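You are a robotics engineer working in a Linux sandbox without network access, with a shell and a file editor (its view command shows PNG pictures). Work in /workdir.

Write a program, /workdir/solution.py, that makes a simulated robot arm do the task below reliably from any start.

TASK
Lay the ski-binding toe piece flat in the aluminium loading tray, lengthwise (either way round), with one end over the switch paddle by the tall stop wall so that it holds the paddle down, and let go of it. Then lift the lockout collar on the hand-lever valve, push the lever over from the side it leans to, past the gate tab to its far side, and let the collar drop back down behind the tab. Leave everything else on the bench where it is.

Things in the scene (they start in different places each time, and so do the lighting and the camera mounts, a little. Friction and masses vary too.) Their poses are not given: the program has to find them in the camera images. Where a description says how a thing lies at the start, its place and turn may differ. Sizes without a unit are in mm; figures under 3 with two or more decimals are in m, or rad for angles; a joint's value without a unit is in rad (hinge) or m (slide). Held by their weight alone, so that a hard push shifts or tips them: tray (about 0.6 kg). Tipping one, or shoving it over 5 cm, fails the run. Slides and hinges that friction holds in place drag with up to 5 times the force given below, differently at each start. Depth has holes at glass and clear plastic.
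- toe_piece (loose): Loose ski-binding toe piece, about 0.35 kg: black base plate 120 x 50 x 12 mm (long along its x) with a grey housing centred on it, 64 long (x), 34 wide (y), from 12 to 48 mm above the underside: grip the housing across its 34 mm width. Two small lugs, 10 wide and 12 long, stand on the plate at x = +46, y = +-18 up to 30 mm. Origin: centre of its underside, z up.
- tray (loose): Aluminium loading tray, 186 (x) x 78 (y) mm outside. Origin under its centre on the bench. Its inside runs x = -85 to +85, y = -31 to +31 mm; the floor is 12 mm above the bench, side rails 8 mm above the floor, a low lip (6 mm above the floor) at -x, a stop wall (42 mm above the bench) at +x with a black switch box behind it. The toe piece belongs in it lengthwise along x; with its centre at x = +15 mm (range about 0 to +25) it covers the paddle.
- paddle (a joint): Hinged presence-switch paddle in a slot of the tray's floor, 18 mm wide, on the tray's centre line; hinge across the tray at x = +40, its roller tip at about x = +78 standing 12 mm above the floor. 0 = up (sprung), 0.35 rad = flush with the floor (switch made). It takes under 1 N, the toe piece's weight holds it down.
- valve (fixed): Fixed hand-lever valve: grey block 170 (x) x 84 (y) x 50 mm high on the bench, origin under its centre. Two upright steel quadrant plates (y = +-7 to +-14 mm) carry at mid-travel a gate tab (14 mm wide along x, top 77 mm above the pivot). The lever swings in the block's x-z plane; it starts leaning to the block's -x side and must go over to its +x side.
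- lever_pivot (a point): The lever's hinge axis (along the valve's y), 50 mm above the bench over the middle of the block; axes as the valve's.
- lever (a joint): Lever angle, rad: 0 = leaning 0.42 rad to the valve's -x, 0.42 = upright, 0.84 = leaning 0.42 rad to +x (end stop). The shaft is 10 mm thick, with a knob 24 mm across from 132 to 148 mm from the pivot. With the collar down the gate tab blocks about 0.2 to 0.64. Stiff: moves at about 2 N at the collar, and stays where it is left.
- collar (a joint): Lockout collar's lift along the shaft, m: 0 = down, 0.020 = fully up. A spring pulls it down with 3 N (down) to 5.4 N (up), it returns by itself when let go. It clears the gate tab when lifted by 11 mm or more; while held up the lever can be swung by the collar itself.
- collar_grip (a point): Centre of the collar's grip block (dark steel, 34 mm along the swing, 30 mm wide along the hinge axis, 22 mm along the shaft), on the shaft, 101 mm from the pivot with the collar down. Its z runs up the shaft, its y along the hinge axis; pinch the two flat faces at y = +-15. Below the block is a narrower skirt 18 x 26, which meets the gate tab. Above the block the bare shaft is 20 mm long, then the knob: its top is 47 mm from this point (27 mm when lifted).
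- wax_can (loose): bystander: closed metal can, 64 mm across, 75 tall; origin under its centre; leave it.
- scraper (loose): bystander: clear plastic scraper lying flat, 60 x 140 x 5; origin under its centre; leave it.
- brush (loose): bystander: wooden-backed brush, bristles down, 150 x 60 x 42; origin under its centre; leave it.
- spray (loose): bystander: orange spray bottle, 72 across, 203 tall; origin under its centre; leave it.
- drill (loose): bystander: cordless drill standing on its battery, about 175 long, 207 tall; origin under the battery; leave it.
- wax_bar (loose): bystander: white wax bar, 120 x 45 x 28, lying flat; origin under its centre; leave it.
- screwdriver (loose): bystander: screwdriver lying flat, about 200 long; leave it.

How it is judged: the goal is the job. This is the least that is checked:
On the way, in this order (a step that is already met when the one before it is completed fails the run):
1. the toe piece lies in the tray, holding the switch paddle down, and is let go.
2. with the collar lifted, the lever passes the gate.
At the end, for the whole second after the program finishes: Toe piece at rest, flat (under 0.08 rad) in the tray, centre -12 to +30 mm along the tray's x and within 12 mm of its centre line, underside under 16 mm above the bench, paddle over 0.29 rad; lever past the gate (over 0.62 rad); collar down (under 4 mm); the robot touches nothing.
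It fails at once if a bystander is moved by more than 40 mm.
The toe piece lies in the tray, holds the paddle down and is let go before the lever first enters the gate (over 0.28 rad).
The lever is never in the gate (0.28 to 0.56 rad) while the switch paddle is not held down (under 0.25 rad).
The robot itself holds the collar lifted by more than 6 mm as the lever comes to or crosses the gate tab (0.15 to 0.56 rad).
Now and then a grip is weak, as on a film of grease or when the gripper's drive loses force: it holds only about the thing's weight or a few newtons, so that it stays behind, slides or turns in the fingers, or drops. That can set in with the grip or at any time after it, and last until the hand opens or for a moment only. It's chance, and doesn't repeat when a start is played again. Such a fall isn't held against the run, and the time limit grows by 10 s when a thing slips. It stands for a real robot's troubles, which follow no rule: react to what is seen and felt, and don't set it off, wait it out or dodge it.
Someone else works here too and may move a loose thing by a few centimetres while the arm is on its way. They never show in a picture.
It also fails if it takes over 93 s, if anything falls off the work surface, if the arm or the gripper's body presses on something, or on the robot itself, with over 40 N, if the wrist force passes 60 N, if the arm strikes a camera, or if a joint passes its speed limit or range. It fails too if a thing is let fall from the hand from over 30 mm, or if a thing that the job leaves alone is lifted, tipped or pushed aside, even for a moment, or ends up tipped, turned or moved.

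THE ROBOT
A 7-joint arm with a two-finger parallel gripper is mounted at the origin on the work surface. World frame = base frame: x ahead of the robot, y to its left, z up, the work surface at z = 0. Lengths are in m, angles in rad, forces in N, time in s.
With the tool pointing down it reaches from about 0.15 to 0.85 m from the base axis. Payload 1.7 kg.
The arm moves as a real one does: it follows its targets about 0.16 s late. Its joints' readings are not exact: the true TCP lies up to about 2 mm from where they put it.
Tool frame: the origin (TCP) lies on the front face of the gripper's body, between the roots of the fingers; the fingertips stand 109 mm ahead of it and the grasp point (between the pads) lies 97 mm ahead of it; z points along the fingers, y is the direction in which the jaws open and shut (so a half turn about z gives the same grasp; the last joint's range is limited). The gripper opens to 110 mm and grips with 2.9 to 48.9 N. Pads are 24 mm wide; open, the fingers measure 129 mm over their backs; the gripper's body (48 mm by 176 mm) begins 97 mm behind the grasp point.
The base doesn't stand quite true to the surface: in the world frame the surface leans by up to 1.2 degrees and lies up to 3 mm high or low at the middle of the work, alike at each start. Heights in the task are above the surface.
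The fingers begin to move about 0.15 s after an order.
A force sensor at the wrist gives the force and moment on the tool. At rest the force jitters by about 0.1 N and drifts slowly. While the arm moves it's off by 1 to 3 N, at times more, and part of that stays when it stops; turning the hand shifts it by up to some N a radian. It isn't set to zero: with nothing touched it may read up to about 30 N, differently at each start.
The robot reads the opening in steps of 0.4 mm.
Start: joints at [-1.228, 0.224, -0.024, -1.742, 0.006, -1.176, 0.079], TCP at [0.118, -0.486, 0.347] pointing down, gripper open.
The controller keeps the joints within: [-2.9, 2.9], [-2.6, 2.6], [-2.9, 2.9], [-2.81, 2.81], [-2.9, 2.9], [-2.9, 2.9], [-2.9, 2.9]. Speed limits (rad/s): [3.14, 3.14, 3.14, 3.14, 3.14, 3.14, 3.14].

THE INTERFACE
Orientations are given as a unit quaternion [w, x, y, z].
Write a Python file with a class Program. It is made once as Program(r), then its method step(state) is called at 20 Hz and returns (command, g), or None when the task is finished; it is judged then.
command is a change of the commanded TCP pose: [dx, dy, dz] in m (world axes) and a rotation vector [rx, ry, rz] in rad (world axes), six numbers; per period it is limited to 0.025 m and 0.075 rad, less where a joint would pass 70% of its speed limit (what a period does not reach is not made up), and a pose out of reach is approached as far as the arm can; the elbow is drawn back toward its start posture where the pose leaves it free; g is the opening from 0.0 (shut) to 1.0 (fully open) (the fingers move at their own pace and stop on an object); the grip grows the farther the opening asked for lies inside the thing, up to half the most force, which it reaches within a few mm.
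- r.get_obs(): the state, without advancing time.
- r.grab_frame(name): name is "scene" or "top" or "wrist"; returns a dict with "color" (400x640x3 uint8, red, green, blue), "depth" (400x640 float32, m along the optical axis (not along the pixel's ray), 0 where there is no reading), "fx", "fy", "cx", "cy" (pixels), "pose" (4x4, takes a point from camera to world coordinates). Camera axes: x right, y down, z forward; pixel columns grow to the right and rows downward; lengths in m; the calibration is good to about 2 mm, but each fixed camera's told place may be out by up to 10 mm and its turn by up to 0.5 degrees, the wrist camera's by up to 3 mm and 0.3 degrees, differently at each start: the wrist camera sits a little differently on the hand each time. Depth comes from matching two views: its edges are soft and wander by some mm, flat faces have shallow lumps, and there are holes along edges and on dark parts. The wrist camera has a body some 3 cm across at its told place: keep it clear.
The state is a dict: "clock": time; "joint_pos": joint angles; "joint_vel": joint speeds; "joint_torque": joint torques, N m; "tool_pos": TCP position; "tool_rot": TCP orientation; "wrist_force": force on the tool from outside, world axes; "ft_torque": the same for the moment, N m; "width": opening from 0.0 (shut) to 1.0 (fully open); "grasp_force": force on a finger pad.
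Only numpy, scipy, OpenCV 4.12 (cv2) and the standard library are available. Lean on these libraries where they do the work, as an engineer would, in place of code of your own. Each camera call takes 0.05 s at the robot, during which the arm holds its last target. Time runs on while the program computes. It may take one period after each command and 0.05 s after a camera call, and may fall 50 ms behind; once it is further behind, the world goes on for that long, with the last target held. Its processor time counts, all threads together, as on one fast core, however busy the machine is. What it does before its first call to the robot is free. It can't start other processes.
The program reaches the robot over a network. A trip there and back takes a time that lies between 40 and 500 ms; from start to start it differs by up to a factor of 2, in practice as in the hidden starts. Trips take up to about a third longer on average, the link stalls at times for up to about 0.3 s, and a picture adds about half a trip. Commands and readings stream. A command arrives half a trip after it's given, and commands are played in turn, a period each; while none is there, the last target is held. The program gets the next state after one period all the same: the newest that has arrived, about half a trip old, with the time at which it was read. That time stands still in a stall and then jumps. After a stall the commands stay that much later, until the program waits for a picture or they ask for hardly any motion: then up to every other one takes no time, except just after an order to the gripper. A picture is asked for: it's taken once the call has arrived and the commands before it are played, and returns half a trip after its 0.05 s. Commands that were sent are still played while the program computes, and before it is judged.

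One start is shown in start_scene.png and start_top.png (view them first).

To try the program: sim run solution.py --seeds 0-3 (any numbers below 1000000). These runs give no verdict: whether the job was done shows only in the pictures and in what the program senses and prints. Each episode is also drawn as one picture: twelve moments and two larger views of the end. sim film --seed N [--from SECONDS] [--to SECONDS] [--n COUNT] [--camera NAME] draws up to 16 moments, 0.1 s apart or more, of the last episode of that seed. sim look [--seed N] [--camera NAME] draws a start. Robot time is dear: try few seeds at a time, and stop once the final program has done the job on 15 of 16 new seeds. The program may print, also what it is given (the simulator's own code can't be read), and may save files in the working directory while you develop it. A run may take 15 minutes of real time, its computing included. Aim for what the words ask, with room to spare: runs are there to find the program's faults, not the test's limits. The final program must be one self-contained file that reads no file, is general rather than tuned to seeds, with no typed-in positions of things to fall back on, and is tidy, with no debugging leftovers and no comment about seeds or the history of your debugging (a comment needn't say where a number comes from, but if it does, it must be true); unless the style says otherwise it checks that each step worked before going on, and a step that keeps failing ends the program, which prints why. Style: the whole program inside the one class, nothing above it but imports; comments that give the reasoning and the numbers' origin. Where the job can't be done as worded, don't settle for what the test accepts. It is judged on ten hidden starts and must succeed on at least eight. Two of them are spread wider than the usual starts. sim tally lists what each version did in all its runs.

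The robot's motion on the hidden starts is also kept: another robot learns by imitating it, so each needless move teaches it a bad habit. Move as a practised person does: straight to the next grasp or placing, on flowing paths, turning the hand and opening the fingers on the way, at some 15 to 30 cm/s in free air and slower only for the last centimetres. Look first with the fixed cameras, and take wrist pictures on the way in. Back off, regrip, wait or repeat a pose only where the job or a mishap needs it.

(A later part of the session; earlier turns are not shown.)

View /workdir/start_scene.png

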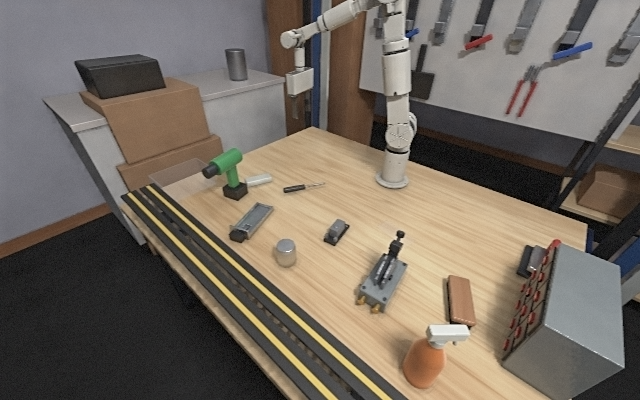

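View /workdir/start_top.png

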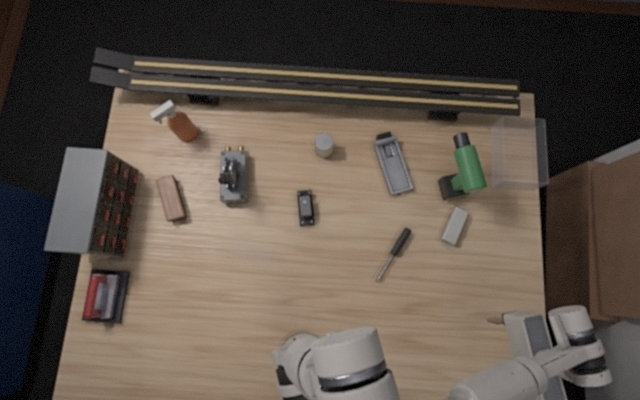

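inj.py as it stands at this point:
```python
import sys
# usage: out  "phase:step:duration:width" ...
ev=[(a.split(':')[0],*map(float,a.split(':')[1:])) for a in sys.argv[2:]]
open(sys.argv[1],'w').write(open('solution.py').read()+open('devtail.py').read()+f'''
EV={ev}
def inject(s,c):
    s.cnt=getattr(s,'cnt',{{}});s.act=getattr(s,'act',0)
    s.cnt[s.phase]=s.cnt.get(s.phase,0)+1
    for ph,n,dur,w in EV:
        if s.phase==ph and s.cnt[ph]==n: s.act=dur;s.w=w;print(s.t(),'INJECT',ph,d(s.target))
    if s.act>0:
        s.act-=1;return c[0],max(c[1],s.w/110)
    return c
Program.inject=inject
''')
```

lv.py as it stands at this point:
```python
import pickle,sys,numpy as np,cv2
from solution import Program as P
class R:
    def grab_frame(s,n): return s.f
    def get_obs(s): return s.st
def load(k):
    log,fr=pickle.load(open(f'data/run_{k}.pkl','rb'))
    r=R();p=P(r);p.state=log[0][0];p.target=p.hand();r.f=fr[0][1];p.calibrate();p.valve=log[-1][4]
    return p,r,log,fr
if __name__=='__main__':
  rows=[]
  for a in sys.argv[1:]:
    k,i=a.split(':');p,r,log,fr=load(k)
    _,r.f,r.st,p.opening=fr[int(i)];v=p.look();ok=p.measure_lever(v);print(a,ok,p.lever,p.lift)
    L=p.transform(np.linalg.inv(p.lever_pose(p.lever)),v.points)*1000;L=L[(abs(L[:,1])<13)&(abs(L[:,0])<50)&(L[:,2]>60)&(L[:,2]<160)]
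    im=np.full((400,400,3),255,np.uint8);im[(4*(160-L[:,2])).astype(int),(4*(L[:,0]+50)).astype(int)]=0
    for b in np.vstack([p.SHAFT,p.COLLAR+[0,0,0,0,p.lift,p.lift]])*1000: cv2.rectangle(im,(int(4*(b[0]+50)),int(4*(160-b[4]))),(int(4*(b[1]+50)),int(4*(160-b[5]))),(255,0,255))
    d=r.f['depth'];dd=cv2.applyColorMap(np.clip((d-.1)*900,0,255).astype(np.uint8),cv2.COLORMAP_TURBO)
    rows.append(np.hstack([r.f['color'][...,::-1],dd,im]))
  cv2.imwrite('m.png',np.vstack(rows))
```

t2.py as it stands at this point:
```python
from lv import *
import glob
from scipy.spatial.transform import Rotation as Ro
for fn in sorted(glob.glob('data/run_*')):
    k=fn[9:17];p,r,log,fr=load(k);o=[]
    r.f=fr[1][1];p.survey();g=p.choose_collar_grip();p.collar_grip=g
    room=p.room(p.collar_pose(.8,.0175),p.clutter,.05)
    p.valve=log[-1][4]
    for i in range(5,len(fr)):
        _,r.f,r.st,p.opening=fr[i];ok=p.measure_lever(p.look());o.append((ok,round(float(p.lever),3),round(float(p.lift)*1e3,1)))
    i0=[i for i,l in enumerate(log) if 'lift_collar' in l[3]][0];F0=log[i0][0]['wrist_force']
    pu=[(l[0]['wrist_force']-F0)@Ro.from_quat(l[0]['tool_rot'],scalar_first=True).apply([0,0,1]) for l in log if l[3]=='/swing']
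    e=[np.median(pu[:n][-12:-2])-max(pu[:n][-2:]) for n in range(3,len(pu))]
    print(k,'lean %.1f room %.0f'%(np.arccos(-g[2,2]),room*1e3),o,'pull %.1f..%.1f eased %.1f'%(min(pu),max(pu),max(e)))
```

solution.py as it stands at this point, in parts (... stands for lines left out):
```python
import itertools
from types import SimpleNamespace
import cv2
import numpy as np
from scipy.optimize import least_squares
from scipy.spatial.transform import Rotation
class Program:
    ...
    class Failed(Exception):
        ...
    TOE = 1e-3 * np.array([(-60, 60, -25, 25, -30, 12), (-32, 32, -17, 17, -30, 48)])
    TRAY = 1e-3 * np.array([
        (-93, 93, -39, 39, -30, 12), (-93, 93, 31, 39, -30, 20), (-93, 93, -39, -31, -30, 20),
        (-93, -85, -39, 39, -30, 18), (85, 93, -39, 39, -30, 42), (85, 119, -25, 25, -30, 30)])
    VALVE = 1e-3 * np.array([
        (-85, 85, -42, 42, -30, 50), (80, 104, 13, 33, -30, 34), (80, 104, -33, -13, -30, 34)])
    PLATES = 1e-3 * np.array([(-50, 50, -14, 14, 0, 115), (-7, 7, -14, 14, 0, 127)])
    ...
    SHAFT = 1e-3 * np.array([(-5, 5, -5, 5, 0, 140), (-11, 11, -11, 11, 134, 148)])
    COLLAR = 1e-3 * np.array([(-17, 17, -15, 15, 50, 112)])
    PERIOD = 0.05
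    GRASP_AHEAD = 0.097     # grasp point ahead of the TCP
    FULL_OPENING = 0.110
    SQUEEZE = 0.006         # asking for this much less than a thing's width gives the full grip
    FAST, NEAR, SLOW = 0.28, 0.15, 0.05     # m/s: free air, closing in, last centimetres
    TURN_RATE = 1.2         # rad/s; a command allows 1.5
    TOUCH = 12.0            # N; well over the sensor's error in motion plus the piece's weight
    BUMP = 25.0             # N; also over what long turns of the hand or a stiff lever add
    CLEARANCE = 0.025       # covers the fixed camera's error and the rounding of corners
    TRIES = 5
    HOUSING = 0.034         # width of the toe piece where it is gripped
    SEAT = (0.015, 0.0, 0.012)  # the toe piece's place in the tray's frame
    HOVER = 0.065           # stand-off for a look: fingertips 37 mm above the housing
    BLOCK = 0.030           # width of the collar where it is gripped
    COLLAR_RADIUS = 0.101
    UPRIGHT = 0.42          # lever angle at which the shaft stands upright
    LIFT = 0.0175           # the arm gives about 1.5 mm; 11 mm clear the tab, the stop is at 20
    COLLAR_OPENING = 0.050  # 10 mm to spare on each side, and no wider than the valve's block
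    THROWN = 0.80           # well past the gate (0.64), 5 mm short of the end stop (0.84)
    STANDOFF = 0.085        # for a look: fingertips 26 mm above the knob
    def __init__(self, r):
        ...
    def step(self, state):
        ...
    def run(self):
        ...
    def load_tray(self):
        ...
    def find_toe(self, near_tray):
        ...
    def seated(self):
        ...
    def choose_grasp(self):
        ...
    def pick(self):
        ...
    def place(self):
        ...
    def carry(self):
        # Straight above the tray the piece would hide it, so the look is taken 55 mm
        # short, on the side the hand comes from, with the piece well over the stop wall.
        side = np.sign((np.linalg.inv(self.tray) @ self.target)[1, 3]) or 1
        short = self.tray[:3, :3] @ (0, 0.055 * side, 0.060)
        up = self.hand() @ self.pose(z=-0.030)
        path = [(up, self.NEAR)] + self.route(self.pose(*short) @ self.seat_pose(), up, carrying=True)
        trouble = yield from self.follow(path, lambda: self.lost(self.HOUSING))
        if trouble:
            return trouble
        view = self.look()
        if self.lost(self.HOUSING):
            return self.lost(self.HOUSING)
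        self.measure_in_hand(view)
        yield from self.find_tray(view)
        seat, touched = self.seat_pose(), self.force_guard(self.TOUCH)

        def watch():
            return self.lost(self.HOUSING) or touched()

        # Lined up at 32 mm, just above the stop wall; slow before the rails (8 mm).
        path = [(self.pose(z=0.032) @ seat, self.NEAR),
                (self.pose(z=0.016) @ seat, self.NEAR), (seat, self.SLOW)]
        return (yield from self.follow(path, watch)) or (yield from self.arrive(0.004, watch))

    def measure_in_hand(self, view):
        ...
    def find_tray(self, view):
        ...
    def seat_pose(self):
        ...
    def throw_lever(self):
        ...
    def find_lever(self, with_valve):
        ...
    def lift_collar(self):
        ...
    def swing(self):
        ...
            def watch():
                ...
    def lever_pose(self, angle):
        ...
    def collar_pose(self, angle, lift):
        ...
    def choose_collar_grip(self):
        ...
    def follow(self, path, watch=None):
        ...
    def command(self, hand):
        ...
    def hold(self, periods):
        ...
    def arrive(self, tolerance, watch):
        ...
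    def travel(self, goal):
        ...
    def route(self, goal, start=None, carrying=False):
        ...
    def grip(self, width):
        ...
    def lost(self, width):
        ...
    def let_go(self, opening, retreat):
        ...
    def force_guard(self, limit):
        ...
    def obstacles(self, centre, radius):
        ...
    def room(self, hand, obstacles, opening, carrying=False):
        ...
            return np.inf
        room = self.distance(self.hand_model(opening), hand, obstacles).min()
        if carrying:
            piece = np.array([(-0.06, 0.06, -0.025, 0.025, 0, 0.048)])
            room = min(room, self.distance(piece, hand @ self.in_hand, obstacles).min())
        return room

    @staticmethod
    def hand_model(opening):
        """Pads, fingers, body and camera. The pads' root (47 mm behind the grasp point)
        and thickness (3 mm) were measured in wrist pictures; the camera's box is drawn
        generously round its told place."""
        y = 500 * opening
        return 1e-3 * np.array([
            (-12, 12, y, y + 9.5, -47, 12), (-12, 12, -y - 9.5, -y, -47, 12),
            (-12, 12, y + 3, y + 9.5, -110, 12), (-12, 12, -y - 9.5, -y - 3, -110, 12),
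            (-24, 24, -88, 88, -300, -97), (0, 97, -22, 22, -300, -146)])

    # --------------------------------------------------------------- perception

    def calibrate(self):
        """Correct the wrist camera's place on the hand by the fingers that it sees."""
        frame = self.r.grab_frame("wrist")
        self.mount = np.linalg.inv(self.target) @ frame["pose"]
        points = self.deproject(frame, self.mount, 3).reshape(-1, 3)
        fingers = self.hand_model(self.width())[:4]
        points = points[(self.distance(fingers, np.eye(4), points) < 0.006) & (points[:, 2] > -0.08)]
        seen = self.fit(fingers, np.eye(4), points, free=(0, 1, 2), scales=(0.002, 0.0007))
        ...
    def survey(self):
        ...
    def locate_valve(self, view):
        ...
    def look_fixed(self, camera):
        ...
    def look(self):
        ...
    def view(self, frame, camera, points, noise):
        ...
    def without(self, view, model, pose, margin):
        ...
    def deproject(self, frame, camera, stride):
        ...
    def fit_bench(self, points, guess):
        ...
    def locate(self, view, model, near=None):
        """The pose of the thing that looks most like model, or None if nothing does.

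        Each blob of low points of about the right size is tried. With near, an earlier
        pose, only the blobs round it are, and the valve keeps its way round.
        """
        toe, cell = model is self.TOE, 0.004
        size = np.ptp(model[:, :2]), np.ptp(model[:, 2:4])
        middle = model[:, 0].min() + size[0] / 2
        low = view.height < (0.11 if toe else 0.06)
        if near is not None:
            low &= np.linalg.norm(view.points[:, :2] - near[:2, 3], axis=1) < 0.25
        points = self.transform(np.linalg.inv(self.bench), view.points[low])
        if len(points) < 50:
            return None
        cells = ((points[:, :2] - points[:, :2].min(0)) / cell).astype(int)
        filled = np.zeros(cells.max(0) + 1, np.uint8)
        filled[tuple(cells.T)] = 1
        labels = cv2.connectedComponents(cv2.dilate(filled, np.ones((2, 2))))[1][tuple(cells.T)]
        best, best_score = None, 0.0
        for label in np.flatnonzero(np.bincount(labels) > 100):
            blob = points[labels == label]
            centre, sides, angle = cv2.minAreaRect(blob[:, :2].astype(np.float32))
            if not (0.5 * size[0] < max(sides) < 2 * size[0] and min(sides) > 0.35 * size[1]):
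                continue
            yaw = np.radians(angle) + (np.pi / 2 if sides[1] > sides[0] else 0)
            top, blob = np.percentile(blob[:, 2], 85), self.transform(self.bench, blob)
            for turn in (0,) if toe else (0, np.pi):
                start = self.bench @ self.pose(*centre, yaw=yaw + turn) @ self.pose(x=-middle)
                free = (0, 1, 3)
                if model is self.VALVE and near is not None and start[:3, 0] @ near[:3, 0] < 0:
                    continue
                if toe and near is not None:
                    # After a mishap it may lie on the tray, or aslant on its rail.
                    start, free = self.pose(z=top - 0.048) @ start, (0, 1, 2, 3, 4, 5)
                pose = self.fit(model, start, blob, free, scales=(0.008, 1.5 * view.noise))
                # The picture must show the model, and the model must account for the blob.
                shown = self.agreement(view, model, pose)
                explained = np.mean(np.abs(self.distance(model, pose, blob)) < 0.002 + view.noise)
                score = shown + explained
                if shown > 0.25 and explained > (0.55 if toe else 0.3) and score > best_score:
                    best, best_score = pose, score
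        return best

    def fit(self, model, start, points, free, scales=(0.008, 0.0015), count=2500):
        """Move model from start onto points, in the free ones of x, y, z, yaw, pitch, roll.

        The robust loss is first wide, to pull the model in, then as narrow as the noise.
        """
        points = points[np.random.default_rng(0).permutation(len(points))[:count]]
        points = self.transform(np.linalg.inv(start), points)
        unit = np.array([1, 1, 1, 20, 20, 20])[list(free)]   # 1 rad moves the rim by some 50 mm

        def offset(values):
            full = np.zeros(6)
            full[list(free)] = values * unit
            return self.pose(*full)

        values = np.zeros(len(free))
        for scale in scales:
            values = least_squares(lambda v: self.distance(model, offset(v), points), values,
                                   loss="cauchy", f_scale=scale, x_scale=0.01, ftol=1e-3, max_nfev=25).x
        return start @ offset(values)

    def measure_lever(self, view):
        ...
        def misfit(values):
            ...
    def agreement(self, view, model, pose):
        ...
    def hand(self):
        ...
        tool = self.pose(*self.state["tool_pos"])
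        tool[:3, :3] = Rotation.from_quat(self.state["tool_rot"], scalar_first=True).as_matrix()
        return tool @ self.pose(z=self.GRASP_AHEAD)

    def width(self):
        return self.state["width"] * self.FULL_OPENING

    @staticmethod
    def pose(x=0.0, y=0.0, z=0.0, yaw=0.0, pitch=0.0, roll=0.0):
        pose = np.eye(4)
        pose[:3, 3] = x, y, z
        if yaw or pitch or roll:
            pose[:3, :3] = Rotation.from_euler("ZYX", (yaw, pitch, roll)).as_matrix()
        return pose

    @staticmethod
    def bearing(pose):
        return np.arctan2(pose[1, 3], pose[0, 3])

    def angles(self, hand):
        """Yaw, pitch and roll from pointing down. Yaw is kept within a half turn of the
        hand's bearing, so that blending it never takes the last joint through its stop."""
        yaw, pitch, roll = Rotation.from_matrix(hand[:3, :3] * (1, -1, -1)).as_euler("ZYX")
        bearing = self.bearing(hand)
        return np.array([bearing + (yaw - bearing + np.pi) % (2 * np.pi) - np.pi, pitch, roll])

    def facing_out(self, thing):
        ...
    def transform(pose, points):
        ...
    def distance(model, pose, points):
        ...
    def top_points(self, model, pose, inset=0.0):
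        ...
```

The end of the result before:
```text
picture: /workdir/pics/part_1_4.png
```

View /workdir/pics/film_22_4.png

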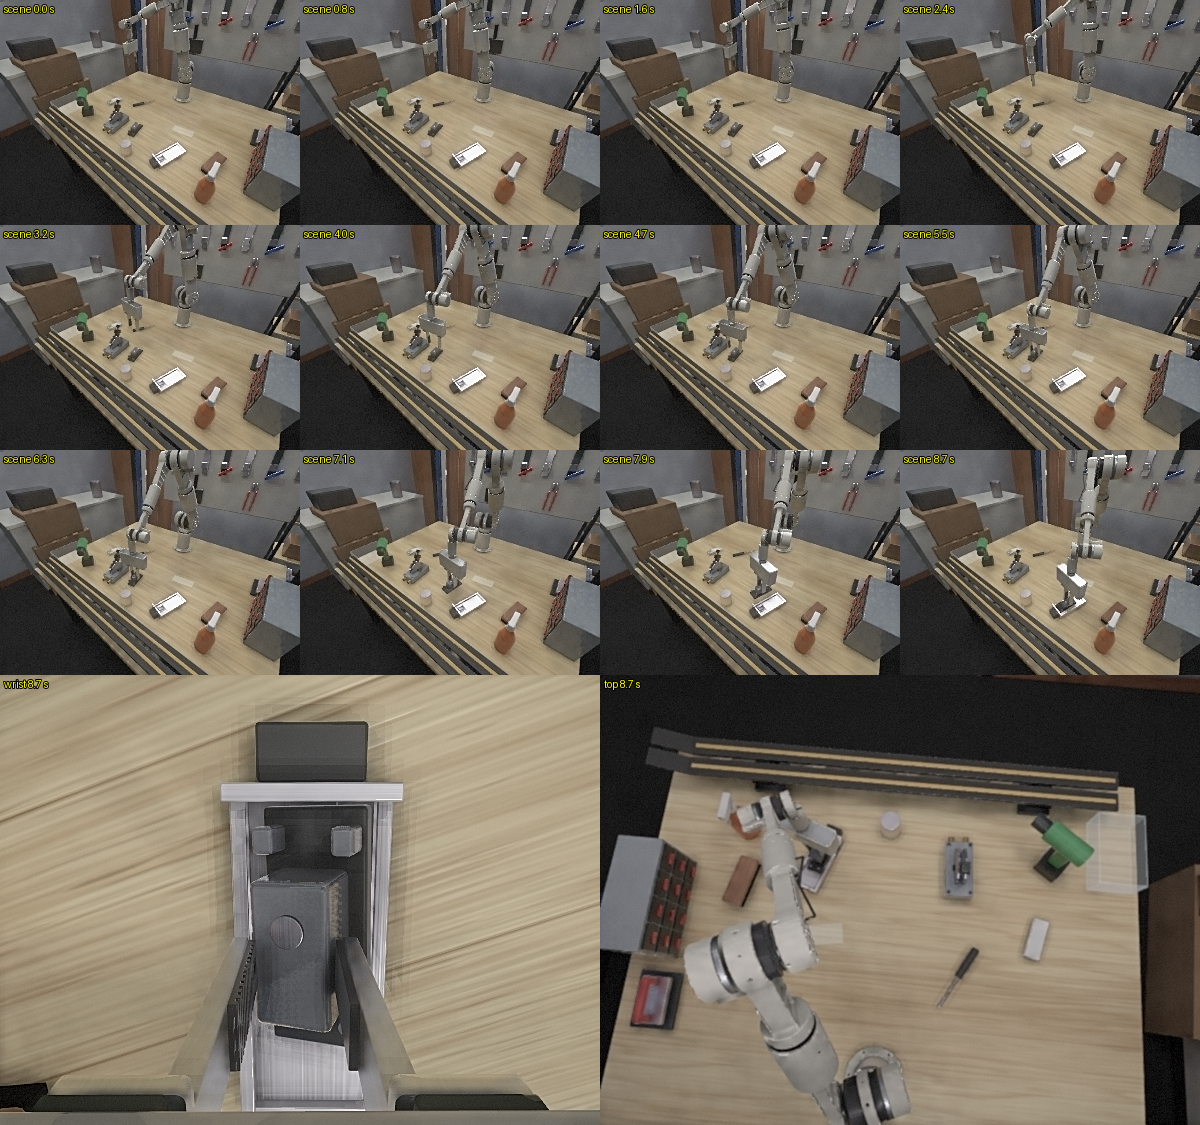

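```bash
cd /workdir; python3 - <<'E'
exec(open('ed.py').read())
rep('''so the look is taken 55 mm
        # short, on the side the hand comes from, with the piece well over the stop wall.''','''so the look is taken 80 mm
        # short, on the side the hand comes from. Should it slip there it falls flat on
        # the bench, not on a rail, which would roll it over.''')
rep("0.055 * side","0.080 * side")
rep("path = [(self.pose(z=0.032) @ seat, self.NEAR),","path = [(self.pose(z=0.034) @ seat, 0.22),")
rep("# Lined up at 32 mm, just above the stop wall; slow before the rails (8 mm).","# Lined up just above the stop wall (30 mm); slow well before the rails (8 mm).")
rep('''                if shown > 0.25 and explained > (0.55 if toe else 0.3) and score > best_score:''','''                if shown > least_shown and explained > least_explained and score > best_score:''')
rep('''        best, best_score = None, 0.0
''','''        # In trial pictures the toe piece was shown to 0.6 or more, the brush posing as it
        # to under 0.4. The valve and the loaded tray are partly covered, so score lower.
        least_shown, least_explained = (0.47, 0.55) if toe else (0.25, 0.3)
        best, best_score = None, 0.0
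''')
save()
E
cat solution.py devtail.py > i1.py; cat >> i1.py <<'E'
OFFS=[(0,.016,.008,0),(-.03,.0,.008,.25)]
def seat_pose(s):
    T=Base.seat_pose(s);n=getattr(s,'n',0)
    if n>=len(OFFS): return T
    x,y,z,a=OFFS[n];S=s.tray@s.pose(.015)
    return S@s.pose(x,y,z,a)@np.linalg.inv(S)@T
Program.seat_pose=seat_pose
op=Program.place
def place(s):
    r=yield from op(s);s.n=getattr(s,'n',0)+1;return r
Program.place=place
E
python3 inj.py i2.py /place:29:6:40 /swing:20:8:32
sim run i1.py --seeds 11; sim run i2.py --seeds 4
```

```text
seed 11: ran (32.72 s, 1.05 s of it while the program computed)
  peaks (forces smoothed over 0.04 s; joint_speed as a share of its limit): {'wrist_N': 10.52, 'joint_speed': 0.31}
  printed:
     0.00 survey toe [596.7, -78.0, -7.5, 64.2, 0.2, 1.1] tray [486.3, 278.2, -14.2, -21.6, 0.2, 1.1] valve [467.5, -164.6, -5.4, -28.0, 0.2, 1.1] cal [ 2.9 -1.7 -1.4]
     4.08 toe [608.6, -68.8, -2.6, 63.8, -0.6, 1.0] 0.72
     7.91 in hand [0.0, 0.0, 32.0, 180.0, -0.0, 0.0] [-0.3, 0.4, 32.3, 179.5, 0.3, -0.4]
     7.91 tray [504.0, 283.1, -8.2, -21.2, -0.2, 0.9] 0.89
    10.62 tray [503.6, 282.4, -8.2, -21.2, -0.3, 1.0] 0.58
    10.62 toe [524.1, 292.3, 8.9, 159.1, -4.3, -9.4] 0.69
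    10.62 SEATED False [15.8, 16.3, 17.2, -179.8, 0.0, -11.1]
    13.56 in hand [0.0, 0.0, 42.0, 180.0, -0.0, 0.0] [-0.1, 0.7, 42.4, 179.6, 0.2, 0.3]
    13.56 tray None False
    14.55 tray [504.5, 281.3, -8.2, -21.1, -0.3, 1.0] 0.89
    17.48 tray [504.4, 282.1, -8.0, -21.3, -0.3, 1.0] 0.62
    17.48 toe [491.3, 286.9, 12.0, 172.9, -0.3, 1.0] 0.78
    17.48 SEATED False [-13.8, -0.6, 20.2, -165.8, 0.0, -0.0]
    20.49 in hand [0.0, 0.0, 32.0, 180.0, -0.0, 0.0] [-0.9, -0.0, 32.5, -179.3, 0.4, 0.0]
    20.49 tray [503.8, 282.4, -8.3, -21.0, -0.3, 1.1] 0.91
    23.17 tray [504.0, 282.4, -8.1, -21.4, -0.3, 1.0] 0.57
    23.17 toe [518.2, 276.6, 4.3, 159.3, -0.1, 1.1] 0.77
    23.17 SEATED True [15.5, -0.4, 12.3, -179.3, 0.1, 0.1]
    25.47 valve [481.9, -160.1, -0.9, -29.1, -0.2, 1.2] 0.81
    25.47 lever True 0.028 0.2
    28.20 lever True 0.022 16.4
    31.33 lever True 0.768 0.2
    Done: toe piece seated, lever over, collar down.
    log 7314335f
seed 11 drawn, picture: /workdir/pics/film_23_11.png
1 run
seed 4: ran (27.97 s, 0.67 s of it while the program computed)
  peaks (forces smoothed over 0.04 s; joint_speed as a share of its limit): {'wrist_N': 8.87, 'joint_speed': 0.34}
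  printed:
     0.00 survey toe [567.3, -61.4, -4.7, 4.9, -0.1, 1.0] tray [603.2, 229.8, -9.7, -19.9, -0.1, 1.0] valve [607.3, -199.2, -2.1, 1.9, -0.1, 1.0] cal [-0.1 -0.9 -2.3]
     3.85 toe [570.3, -56.3, -3.1, 10.7, -0.4, 0.9] 0.75
     7.45 in hand [0.0, 0.0, 32.0, -0.0, -0.0, 0.0] [-0.3, -0.2, 32.5, 0.8, 0.3, 0.0]
     7.45 tray [603.8, 235.7, -7.3, -18.6, -0.3, 0.8] 0.87
     7.55 INJECT /place [591.9, 157.1, 93.9, -19.7, 0.2, -1.0]
    Toe piece: it slipped from the fingers; looking again.
     9.30 tray [604.4, 235.8, -7.6, -18.4, -0.4, 0.8] 0.91
     9.30 toe [592.8, 139.9, -6.1, 167.0, -0.3, 1.3] 0.71
     9.30 SEATED False [19.3, -94.7, 0.2, -174.5, -0.1, 0.5]
    12.09 in hand [0.0, 0.0, 32.0, 180.0, -0.0, 0.0] [-1.8, -0.5, 32.6, 179.8, 0.3, 0.1]
    12.09 tray [603.9, 235.7, -7.4, -18.6, -0.4, 0.8] 0.88
    14.70 tray [604.4, 235.4, -7.5, -18.5, -0.3, 0.8] 0.57
    14.70 toe [618.4, 230.5, 4.8, 161.3, -0.4, 0.8] 0.79
    14.70 SEATED True [15.0, -0.4, 12.2, 179.7, -0.1, -0.0]
    17.02 valve [611.3, -195.0, -0.8, 3.2, -0.3, 1.1] 0.75
    17.02 lever True 0.119 0.2
    19.67 lever True 0.119 15.6
    20.62 INJECT /swing [634.2, -190.4, 165.2, 3.0, -11.2, -1.8]
    21.32 lever True 0.557 7.4
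    Collar: it is not up in the fingers; looking again.
    22.02 lever True 0.556 7.5
    24.38 lever True 0.56 17.1
    26.59 lever True 0.768 0.2
    Done: toe piece seated, lever over, collar down.
    log 88913efd
seed 4 drawn, picture: /workdir/pics/film_24_4.png
1 run
```

```bash
cd /workdir; cat > t4.py <<'E'
from lv import *
p,r,log,fr=load('7314335f');r.f=fr[1][1];p.survey()
ims=[]
class V(P):
    def agreement(s,v,m,T):
        a=P.agreement(s,v,m,T);print(T[:3,3].round(3),a);return a
p.__class__=V
for i in (3,5):
    _,r.f,r.st,p.opening=fr[i];v=p.look();print(i,p.locate(v,p.TRAY,near=p.tray) is not None)
    im=np.full((400,400,3),255,np.uint8);L=p.transform(np.linalg.inv(p.tray),v.points[v.height<.06])*1000+200
    L=L[(L[:,:2]>0).all(1)&(L[:,:2]<400).all(1)].astype(int);im[399-L[:,0],399-L[:,1]]=0
    ims.append(np.hstack([r.f['color'][...,::-1],im]))
cv2.imwrite('m.png',np.vstack(ims))
E
python3 t4.py
```

View /workdir/m.png

```text
[ 0.514  0.279 -0.008] 0.6687370600414079
[ 0.504  0.283 -0.008] 0.8948412698412699
[ 0.452  0.448 -0.011] 0.11538461538461538
[ 0.527  0.452 -0.011] 0.0
3 True
[ 0.523  0.33  -0.009] 0.20054945054945053
[ 0.515  0.337 -0.009] -0.10365853658536583
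5 False
```

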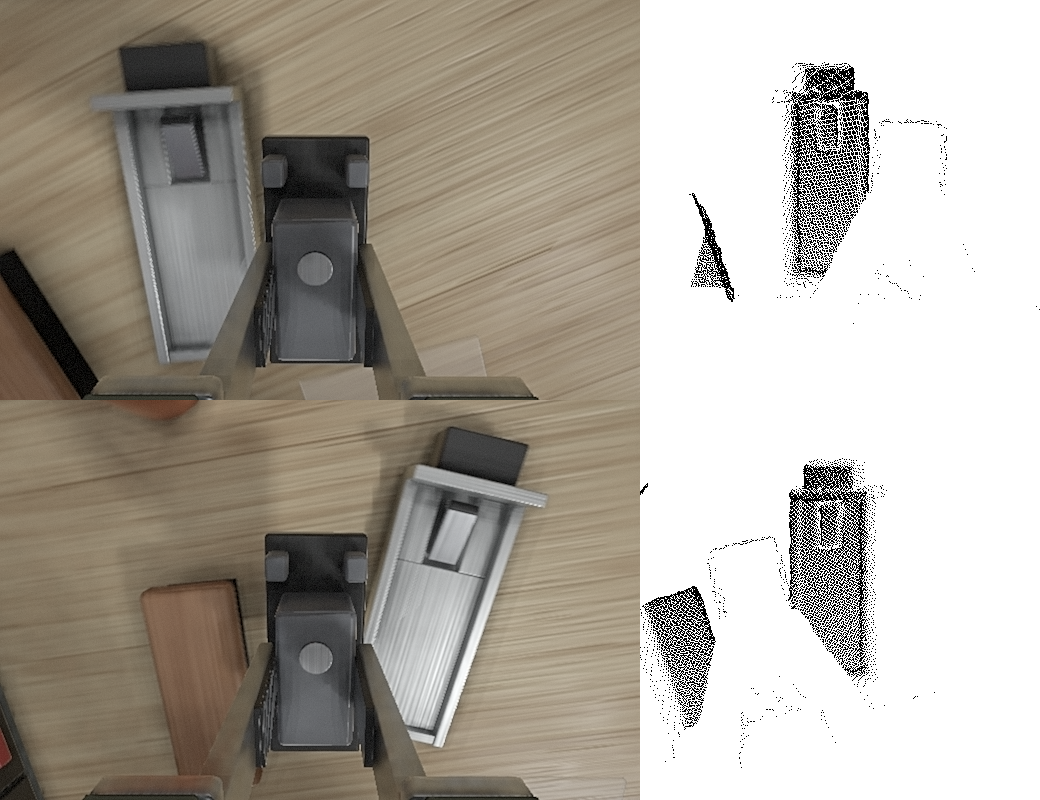

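```bash
cd /workdir; python3 - <<'E'
exec(open('ed.py').read())
between("        cells = ((points[:, :2]","        # In trial pictures","        labels = self.label_blobs(points)\n")
rep("toe, cell = model is self.TOE, 0.004","toe = model is self.TOE")
rep("np.flatnonzero(np.bincount(labels) > 100)","1 + np.flatnonzero(np.bincount(labels)[1:] > 100)")
rep("    def fit(self",'''    @staticmethod
    def label_blobs(points):
        """Number each point by its blob as seen from above on a 4 mm grid; 0 for strays.

        Blurred depth edges leave threads of points between things, so all that is
        thinner than 20 mm is cut away; each blob then takes back its own fringe.
        """
        cells = ((points[:, :2] - points[:, :2].min(0)) / 0.004).astype(int)
        filled = np.zeros(cells.max(0) + 1, np.uint8)
        filled[tuple(cells.T)] = 1
        solid = cv2.morphologyEx(cv2.dilate(filled, np.ones((2, 2))), cv2.MORPH_OPEN, np.ones((5, 5)))
        labels = cv2.connectedComponents(solid, ltype=cv2.CV_16U)[1]
        return cv2.dilate(labels, np.ones((5, 5)))[tuple(cells.T)]

    def fit(self''')
save()
E
python3 t4.py; cat > t5.py <<'E'
from lv import *
import glob
def d(T): return None if T is None else np.r_[T[:3,3]*1000,np.degrees(np.arctan2(T[1,0],T[0,0]))].round(1).tolist()
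for fn in sorted(glob.glob('data/run_*')):
    k=fn[9:17];p,r,log,fr=load(k);r.f=fr[1][1];p.survey()
    v=p.look_fixed('top');sc=[round(p.agreement(v,getattr(p,n.upper()),getattr(p,n)),2) for n in('toe','tray','valve')]
    print(k,*sc,d(p.toe),d(p.tray),d(p.valve),round(p.lever,2));o=[]
    for i in range(2,len(fr)):
        _,r.f,r.st,p.opening=fr[i];v=p.look();h=v.hand[:3,3]
        if i==2: o.append(('toe',d(p.locate(v,p.TOE,p.toe))))
        elif np.linalg.norm((h-p.tray[:3,3])[:2])<.11:
            T=p.locate(v,p.TRAY,p.tray);o.append(('tray',d(T)))
            if p.opening>.04: o.append(('toe',d(p.locate(p.without(v,p.TRAY,T,.004),p.TOE,T))))
        elif np.linalg.norm((h-p.valve[:3,3])[:2])<.11 and h[2]>.19: o.append(('valve',d(p.locate(v,p.VALVE,p.valve))));break
    print('    ',*o)
E
python3 t5.py; OMP_NUM_THREADS=1 python3 off.py | grep -E "^(cal|the)"
```

```text
[ 0.516  0.278 -0.008] 0.6348884381338742
[ 0.504  0.283 -0.008] 0.9063745019920318
3 True
[ 0.519  0.276 -0.008] 0.6358024691358024
[ 0.504  0.282 -0.008] 0.877016129032258
[ 0.514  0.532 -0.012] -0.6024844720496894
[ 0.471  0.351 -0.009] 0.3525423728813559
5 True
2c8b5f39 0.69 0.76 0.51 [485.2, -54.9, -3.9, 113.9] [650.6, 185.2, -7.8, -17.8] [660.3, -198.0, -0.4, 38.5] 0.15
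     ('toe', [484.9, -43.6, -2.7, 116.8]) ('tray', [649.1, 197.3, -6.1, -15.4]) ('tray', [649.1, 197.3, -6.1, -15.6]) ('toe', [598.0, 59.4, -4.7, 140.0]) ('tray', [649.1, 197.1, -6.1, -15.7]) ('tray', [649.6, 196.8, -6.3, -15.4]) ('toe', [663.1, 192.3, 6.0, 164.4]) ('valve', [660.1, -186.4, -0.4, 41.7])
347d827e 0.6 0.68 0.54 [456.7, -37.9, -5.6, 68.1] [549.8, 159.5, -9.5, 12.4] [579.5, -203.6, -2.5, -11.5] 0.11
     ('toe', [474.5, -14.4, -3.0, 68.8]) ('tray', [559.0, 170.5, -5.9, 13.7]) ('tray', [559.1, 170.7, -5.7, 13.5]) ('toe', [573.9, 173.8, 6.3, 13.3]) ('valve', [587.2, -192.2, 1.0, -12.4])
7224add0 0.66 0.72 0.54 [461.3, 106.3, -9.1, 18.2] [428.2, -275.3, -1.6, -9.5] [537.5, 299.7, -12.8, -12.0] 0.14
     ('toe', [465.0, 114.0, -5.6, 20.4]) ('tray', [432.9, -267.7, -0.0, -9.7]) ('tray', [432.2, -267.1, -0.3, -9.6]) ('toe', [448.2, -270.6, 12.0, 170.2]) ('valve', [539.6, 307.8, -7.9, -10.0])
7314335f 0.56 0.73 0.6 [596.7, -78.0, -7.5, 64.2] [487.0, 278.0, -14.2, -21.5] [467.5, -164.6, -5.4, -28.0] 0.05
     ('toe', [608.5, -68.8, -2.6, 63.8]) ('tray', [503.8, 283.0, -8.2, -21.1]) ('tray', [503.6, 282.4, -8.2, -21.1]) ('toe', [524.1, 292.3, 8.9, 159.0]) ('tray', [504.5, 281.9, -8.1, -21.5]) ('tray', [504.5, 281.3, -8.2, -21.0]) ('tray', [504.5, 282.0, -8.0, -21.2]) ('toe', [491.3, 286.8, 12.0, 172.8]) ('tray', [503.7, 282.7, -8.3, -21.0]) ('tray', [503.8, 282.4, -8.1, -21.3]) ('toe', [518.1, 276.5, 4.3, 159.6]) ('valve', [482.0, -160.1, -0.9, -29.2])
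78631bc7 0.67 0.78 0.55 [454.8, -148.6, -2.0, 57.6] [549.4, 306.8, -9.8, -7.5] [610.8, -200.3, -0.6, -19.1] 0.13
     ('toe', [462.1, -146.2, -1.3, 58.9]) ('tray', [554.5, 307.0, -7.8, -4.9]) ('tray', [554.9, 306.9, -8.0, -5.2]) ('toe', [570.1, 305.5, 4.0, 176.1]) ('valve', [619.3, -197.7, 0.7, -17.9])
88913efd 0.59 0.65 0.59 [567.3, -61.4, -4.7, 4.9] [603.0, 229.9, -9.7, -19.8] [607.4, -198.5, -2.2, 2.6] 0.13
     ('toe', [570.3, -56.3, -3.1, 10.7]) ('tray', [603.8, 235.9, -7.3, -18.7]) ('tray', [604.4, 235.7, -7.6, -18.4]) ('toe', [592.8, 139.9, -6.1, 167.1]) ('tray', [603.9, 235.7, -7.4, -18.6]) ('tray', [604.4, 235.4, -7.5, -18.4]) ('toe', [618.4, 230.5, 4.8, 161.3]) ('valve', [612.7, -195.0, -0.8, 3.4])
8cfb1fbe 0.59 0.72 0.49 [590.9, 19.6, -5.5, 115.0] [449.9, 241.3, -9.9, -17.6] [584.1, -315.2, 0.4, -22.2] 0.12
     ('toe', [573.9, 50.0, -4.5, 111.8]) ('tray', [446.1, 247.7, -7.6, -17.5]) ('tray', [446.1, 247.3, -7.8, -17.7]) ('toe', [459.9, 242.7, 4.6, 162.1]) ('valve', [583.8, -312.0, 1.1, -21.7])
b0865b0a 0.61 0.75 0.44 [587.1, -15.6, -6.9, 120.0] [538.7, 268.2, -12.7, -20.1] [626.7, -250.2, -2.2, 2.3] 0.1
     ('toe', [606.2, -15.2, -3.2, 118.2]) ('tray', [544.4, 278.0, -7.7, -18.2]) ('tray', [545.0, 278.2, -7.6, -18.5]) ('toe', [558.9, 272.5, 4.6, 161.7]) ('valve', [631.8, -242.2, 1.1, 1.9])
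dae03eb6 0.63 0.67 0.59 [443.1, 55.7, -9.6, 71.3] [458.9, -322.2, -0.9, 12.0] [648.8, 138.2, -11.2, 20.3] 0.11
     ('toe', [415.4, 52.4, -4.6, 73.2]) ('tray', [457.6, -316.8, 0.9, 13.0]) ('tray', [456.9, -316.9, 0.6, 13.0]) ('toe', [471.8, -313.3, 12.8, 12.9]) ('valve', [647.0, 147.1, -4.7, 22.2])
f01f56bd 0.54 0.71 0.55 [538.1, 58.5, -7.2, 48.3] [610.2, -244.6, -1.6, 21.7] [616.9, 213.0, -9.8, -25.2] 0.11
     ('toe', [542.1, 59.7, -4.8, 47.6]) ('tray', [618.4, -244.4, -0.3, 21.3]) ('tray', [616.8, -244.2, -0.5, 21.2]) ('toe', [632.6, -238.9, 11.7, 21.5]) ('valve', [624.5, 215.0, -6.8, -23.3])
f780befd 0.62 0.76 0.44 [502.9, 67.4, -6.2, 50.2] [538.5, -309.4, 0.3, -12.7] [510.0, 375.3, -11.4, 31.1] 0.1
     ('toe', [520.1, 78.1, -4.4, 52.2]) ('tray', [549.7, -307.1, 1.2, -12.0]) ('tray', [548.8, -307.5, 1.0, -11.9]) ('toe', [564.0, -310.5, 13.0, 168.0]) ('valve', [526.0, 379.2, -7.8, 29.9])
cal [ 0.4187 -1.0013  1.1271] 0.014537852000000018 0.28379508600000003 toe [587.5  21.4  -5.7 115.1  -0.2   1. ] tray [449.5 241.8 -10.2 -18.6  -0.2   1. ] valve [ 585.2 -315.7    0.3  -23.4   -0.2    1. ] 2285
cal [ 0.4187 -1.0013  1.1271] 0.009561354999999994 0.213731499 toe [582.5  26.   -5.8 111.   -0.2   1. ] tray [440.  245.2 -10.3 -17.9  -0.2   1. ] valve [ 580.1 -313.2    0.2  -23.    -0.2    1. ] 1898
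cal [1.7863 1.1303 0.1155] 0.015232334000000014 0.2828759639999999 toe [534.2  57.9  -6.9  43.5  -0.1   1. ] tray [ 609.1 -243.3   -1.3   21.3   -0.1    1. ] valve [615.9 214.7  -9.5 -24.1  -0.1   1. ] 2333
cal [1.7863 1.1303 0.1155] 0.012168088000000132 0.25967045999999994 toe [540.6  53.4  -6.8  46.7  -0.1   1. ] tray [ 618.5 -251.6   -1.2   21.7   -0.1    1. ] valve [620.8 206.5  -9.4 -24.3  -0.1   1. ] 1978
cal [ 2.4939 -1.187  -0.2275] 0.013645851000000153 0.321394634 toe [585.  -11.9  -6.9 121.3   0.    1.2] tray [541.2 269.4 -12.6 -18.2   0.    1.2] valve [ 629.4 -249.6   -2.2    2.3    0.     1.2] 2344
cal [ 2.4939 -1.187  -0.2275] 0.011358669000000043 0.18098108999999996 toe [580.2  -5.1  -7.1 119.9   0.    1.2] tray [534.2 278.1 -12.8 -18.8   0.    1.2] valve [ 619.6 -236.5   -2.4   -0.4    0.     1.2] 2004
cal [ 2.0494 -1.871   0.852 ] 0.014265831000000118 0.29887010999999974 toe [675.1 -91.5  -1.5  60.1  -0.3   1. ] tray [475.5 196.6  -7.7 -21.   -0.3   1. ] valve [ 508.9 -311.8    1.4   -4.4   -0.3    1. ] 2242
cal [ 2.0494 -1.871   0.852 ] 0.012477518999999937 0.21621663200000008 toe [658.9 -95.3  -1.5  59.5  -0.3   1. ] tray [462.  192.5  -7.7 -21.7  -0.3   1. ] valve [ 495.1 -313.7    1.4   -6.1   -0.3    1. ] 1924
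cal [-1.5993 -1.646  -0.9659] 0.014640103000000071 0.3288157460000001 toe [460.9 105.1  -9.   19.6  -0.1   1.1] tray [ 428.5 -275.5   -1.4   -8.8   -0.1    1.1] valve [537.6 298.7 -12.8 -12.6  -0.1   1.1] 2397
cal [-1.5993 -1.646  -0.9659] 0.013382689999999808 0.24137696900000005 toe [471.8 107.6  -9.   18.3  -0.1   1.1] tray [ 438.4 -265.4   -1.6  -10.4   -0.1    1.1] valve [540.3 301.  -12.8 -10.   -0.1   1.1] 1993
cal [-0.0483 -0.8709 -2.3538] 0.011405946999999639 0.2905700090000001 toe [568.9 -64.4  -4.6   9.9  -0.1   1. ] tray [601.9 230.4  -9.7 -17.7  -0.1   1. ] valve [ 607.1 -199.3   -2.1    2.    -0.1    1. ] 2281
cal [-0.0483 -0.8709 -2.3538] 0.009428444000000091 0.1854169459999997 toe [566.6 -58.7  -4.7  10.1  -0.1   1. ] tray [598.4 234.3  -9.8 -19.7  -0.1   1. ] valve [ 607.6 -193.    -2.2    5.5   -0.1    1. ] 1894
cal [1.7863 1.1303 0.1155] 0.014300592000000112 0.2645063379999999 toe [534.2  57.9  -6.9  43.5  -0.1   1. ] tray [ 609.1 -243.3   -1.3   21.3   -0.1    1. ] valve [615.9 214.7  -9.5 -24.1  -0.1   1. ] 2333
cal [ 2.4939 -1.187  -0.2275] 0.010813395999999642 0.30272889400000036 toe [585.  -11.9  -6.9 121.3   0.    1.2] tray [541.2 269.4 -12.6 -18.2   0.    1.2] valve [ 629.4 -249.6   -2.2    2.3    0.     1.2] 2344
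```

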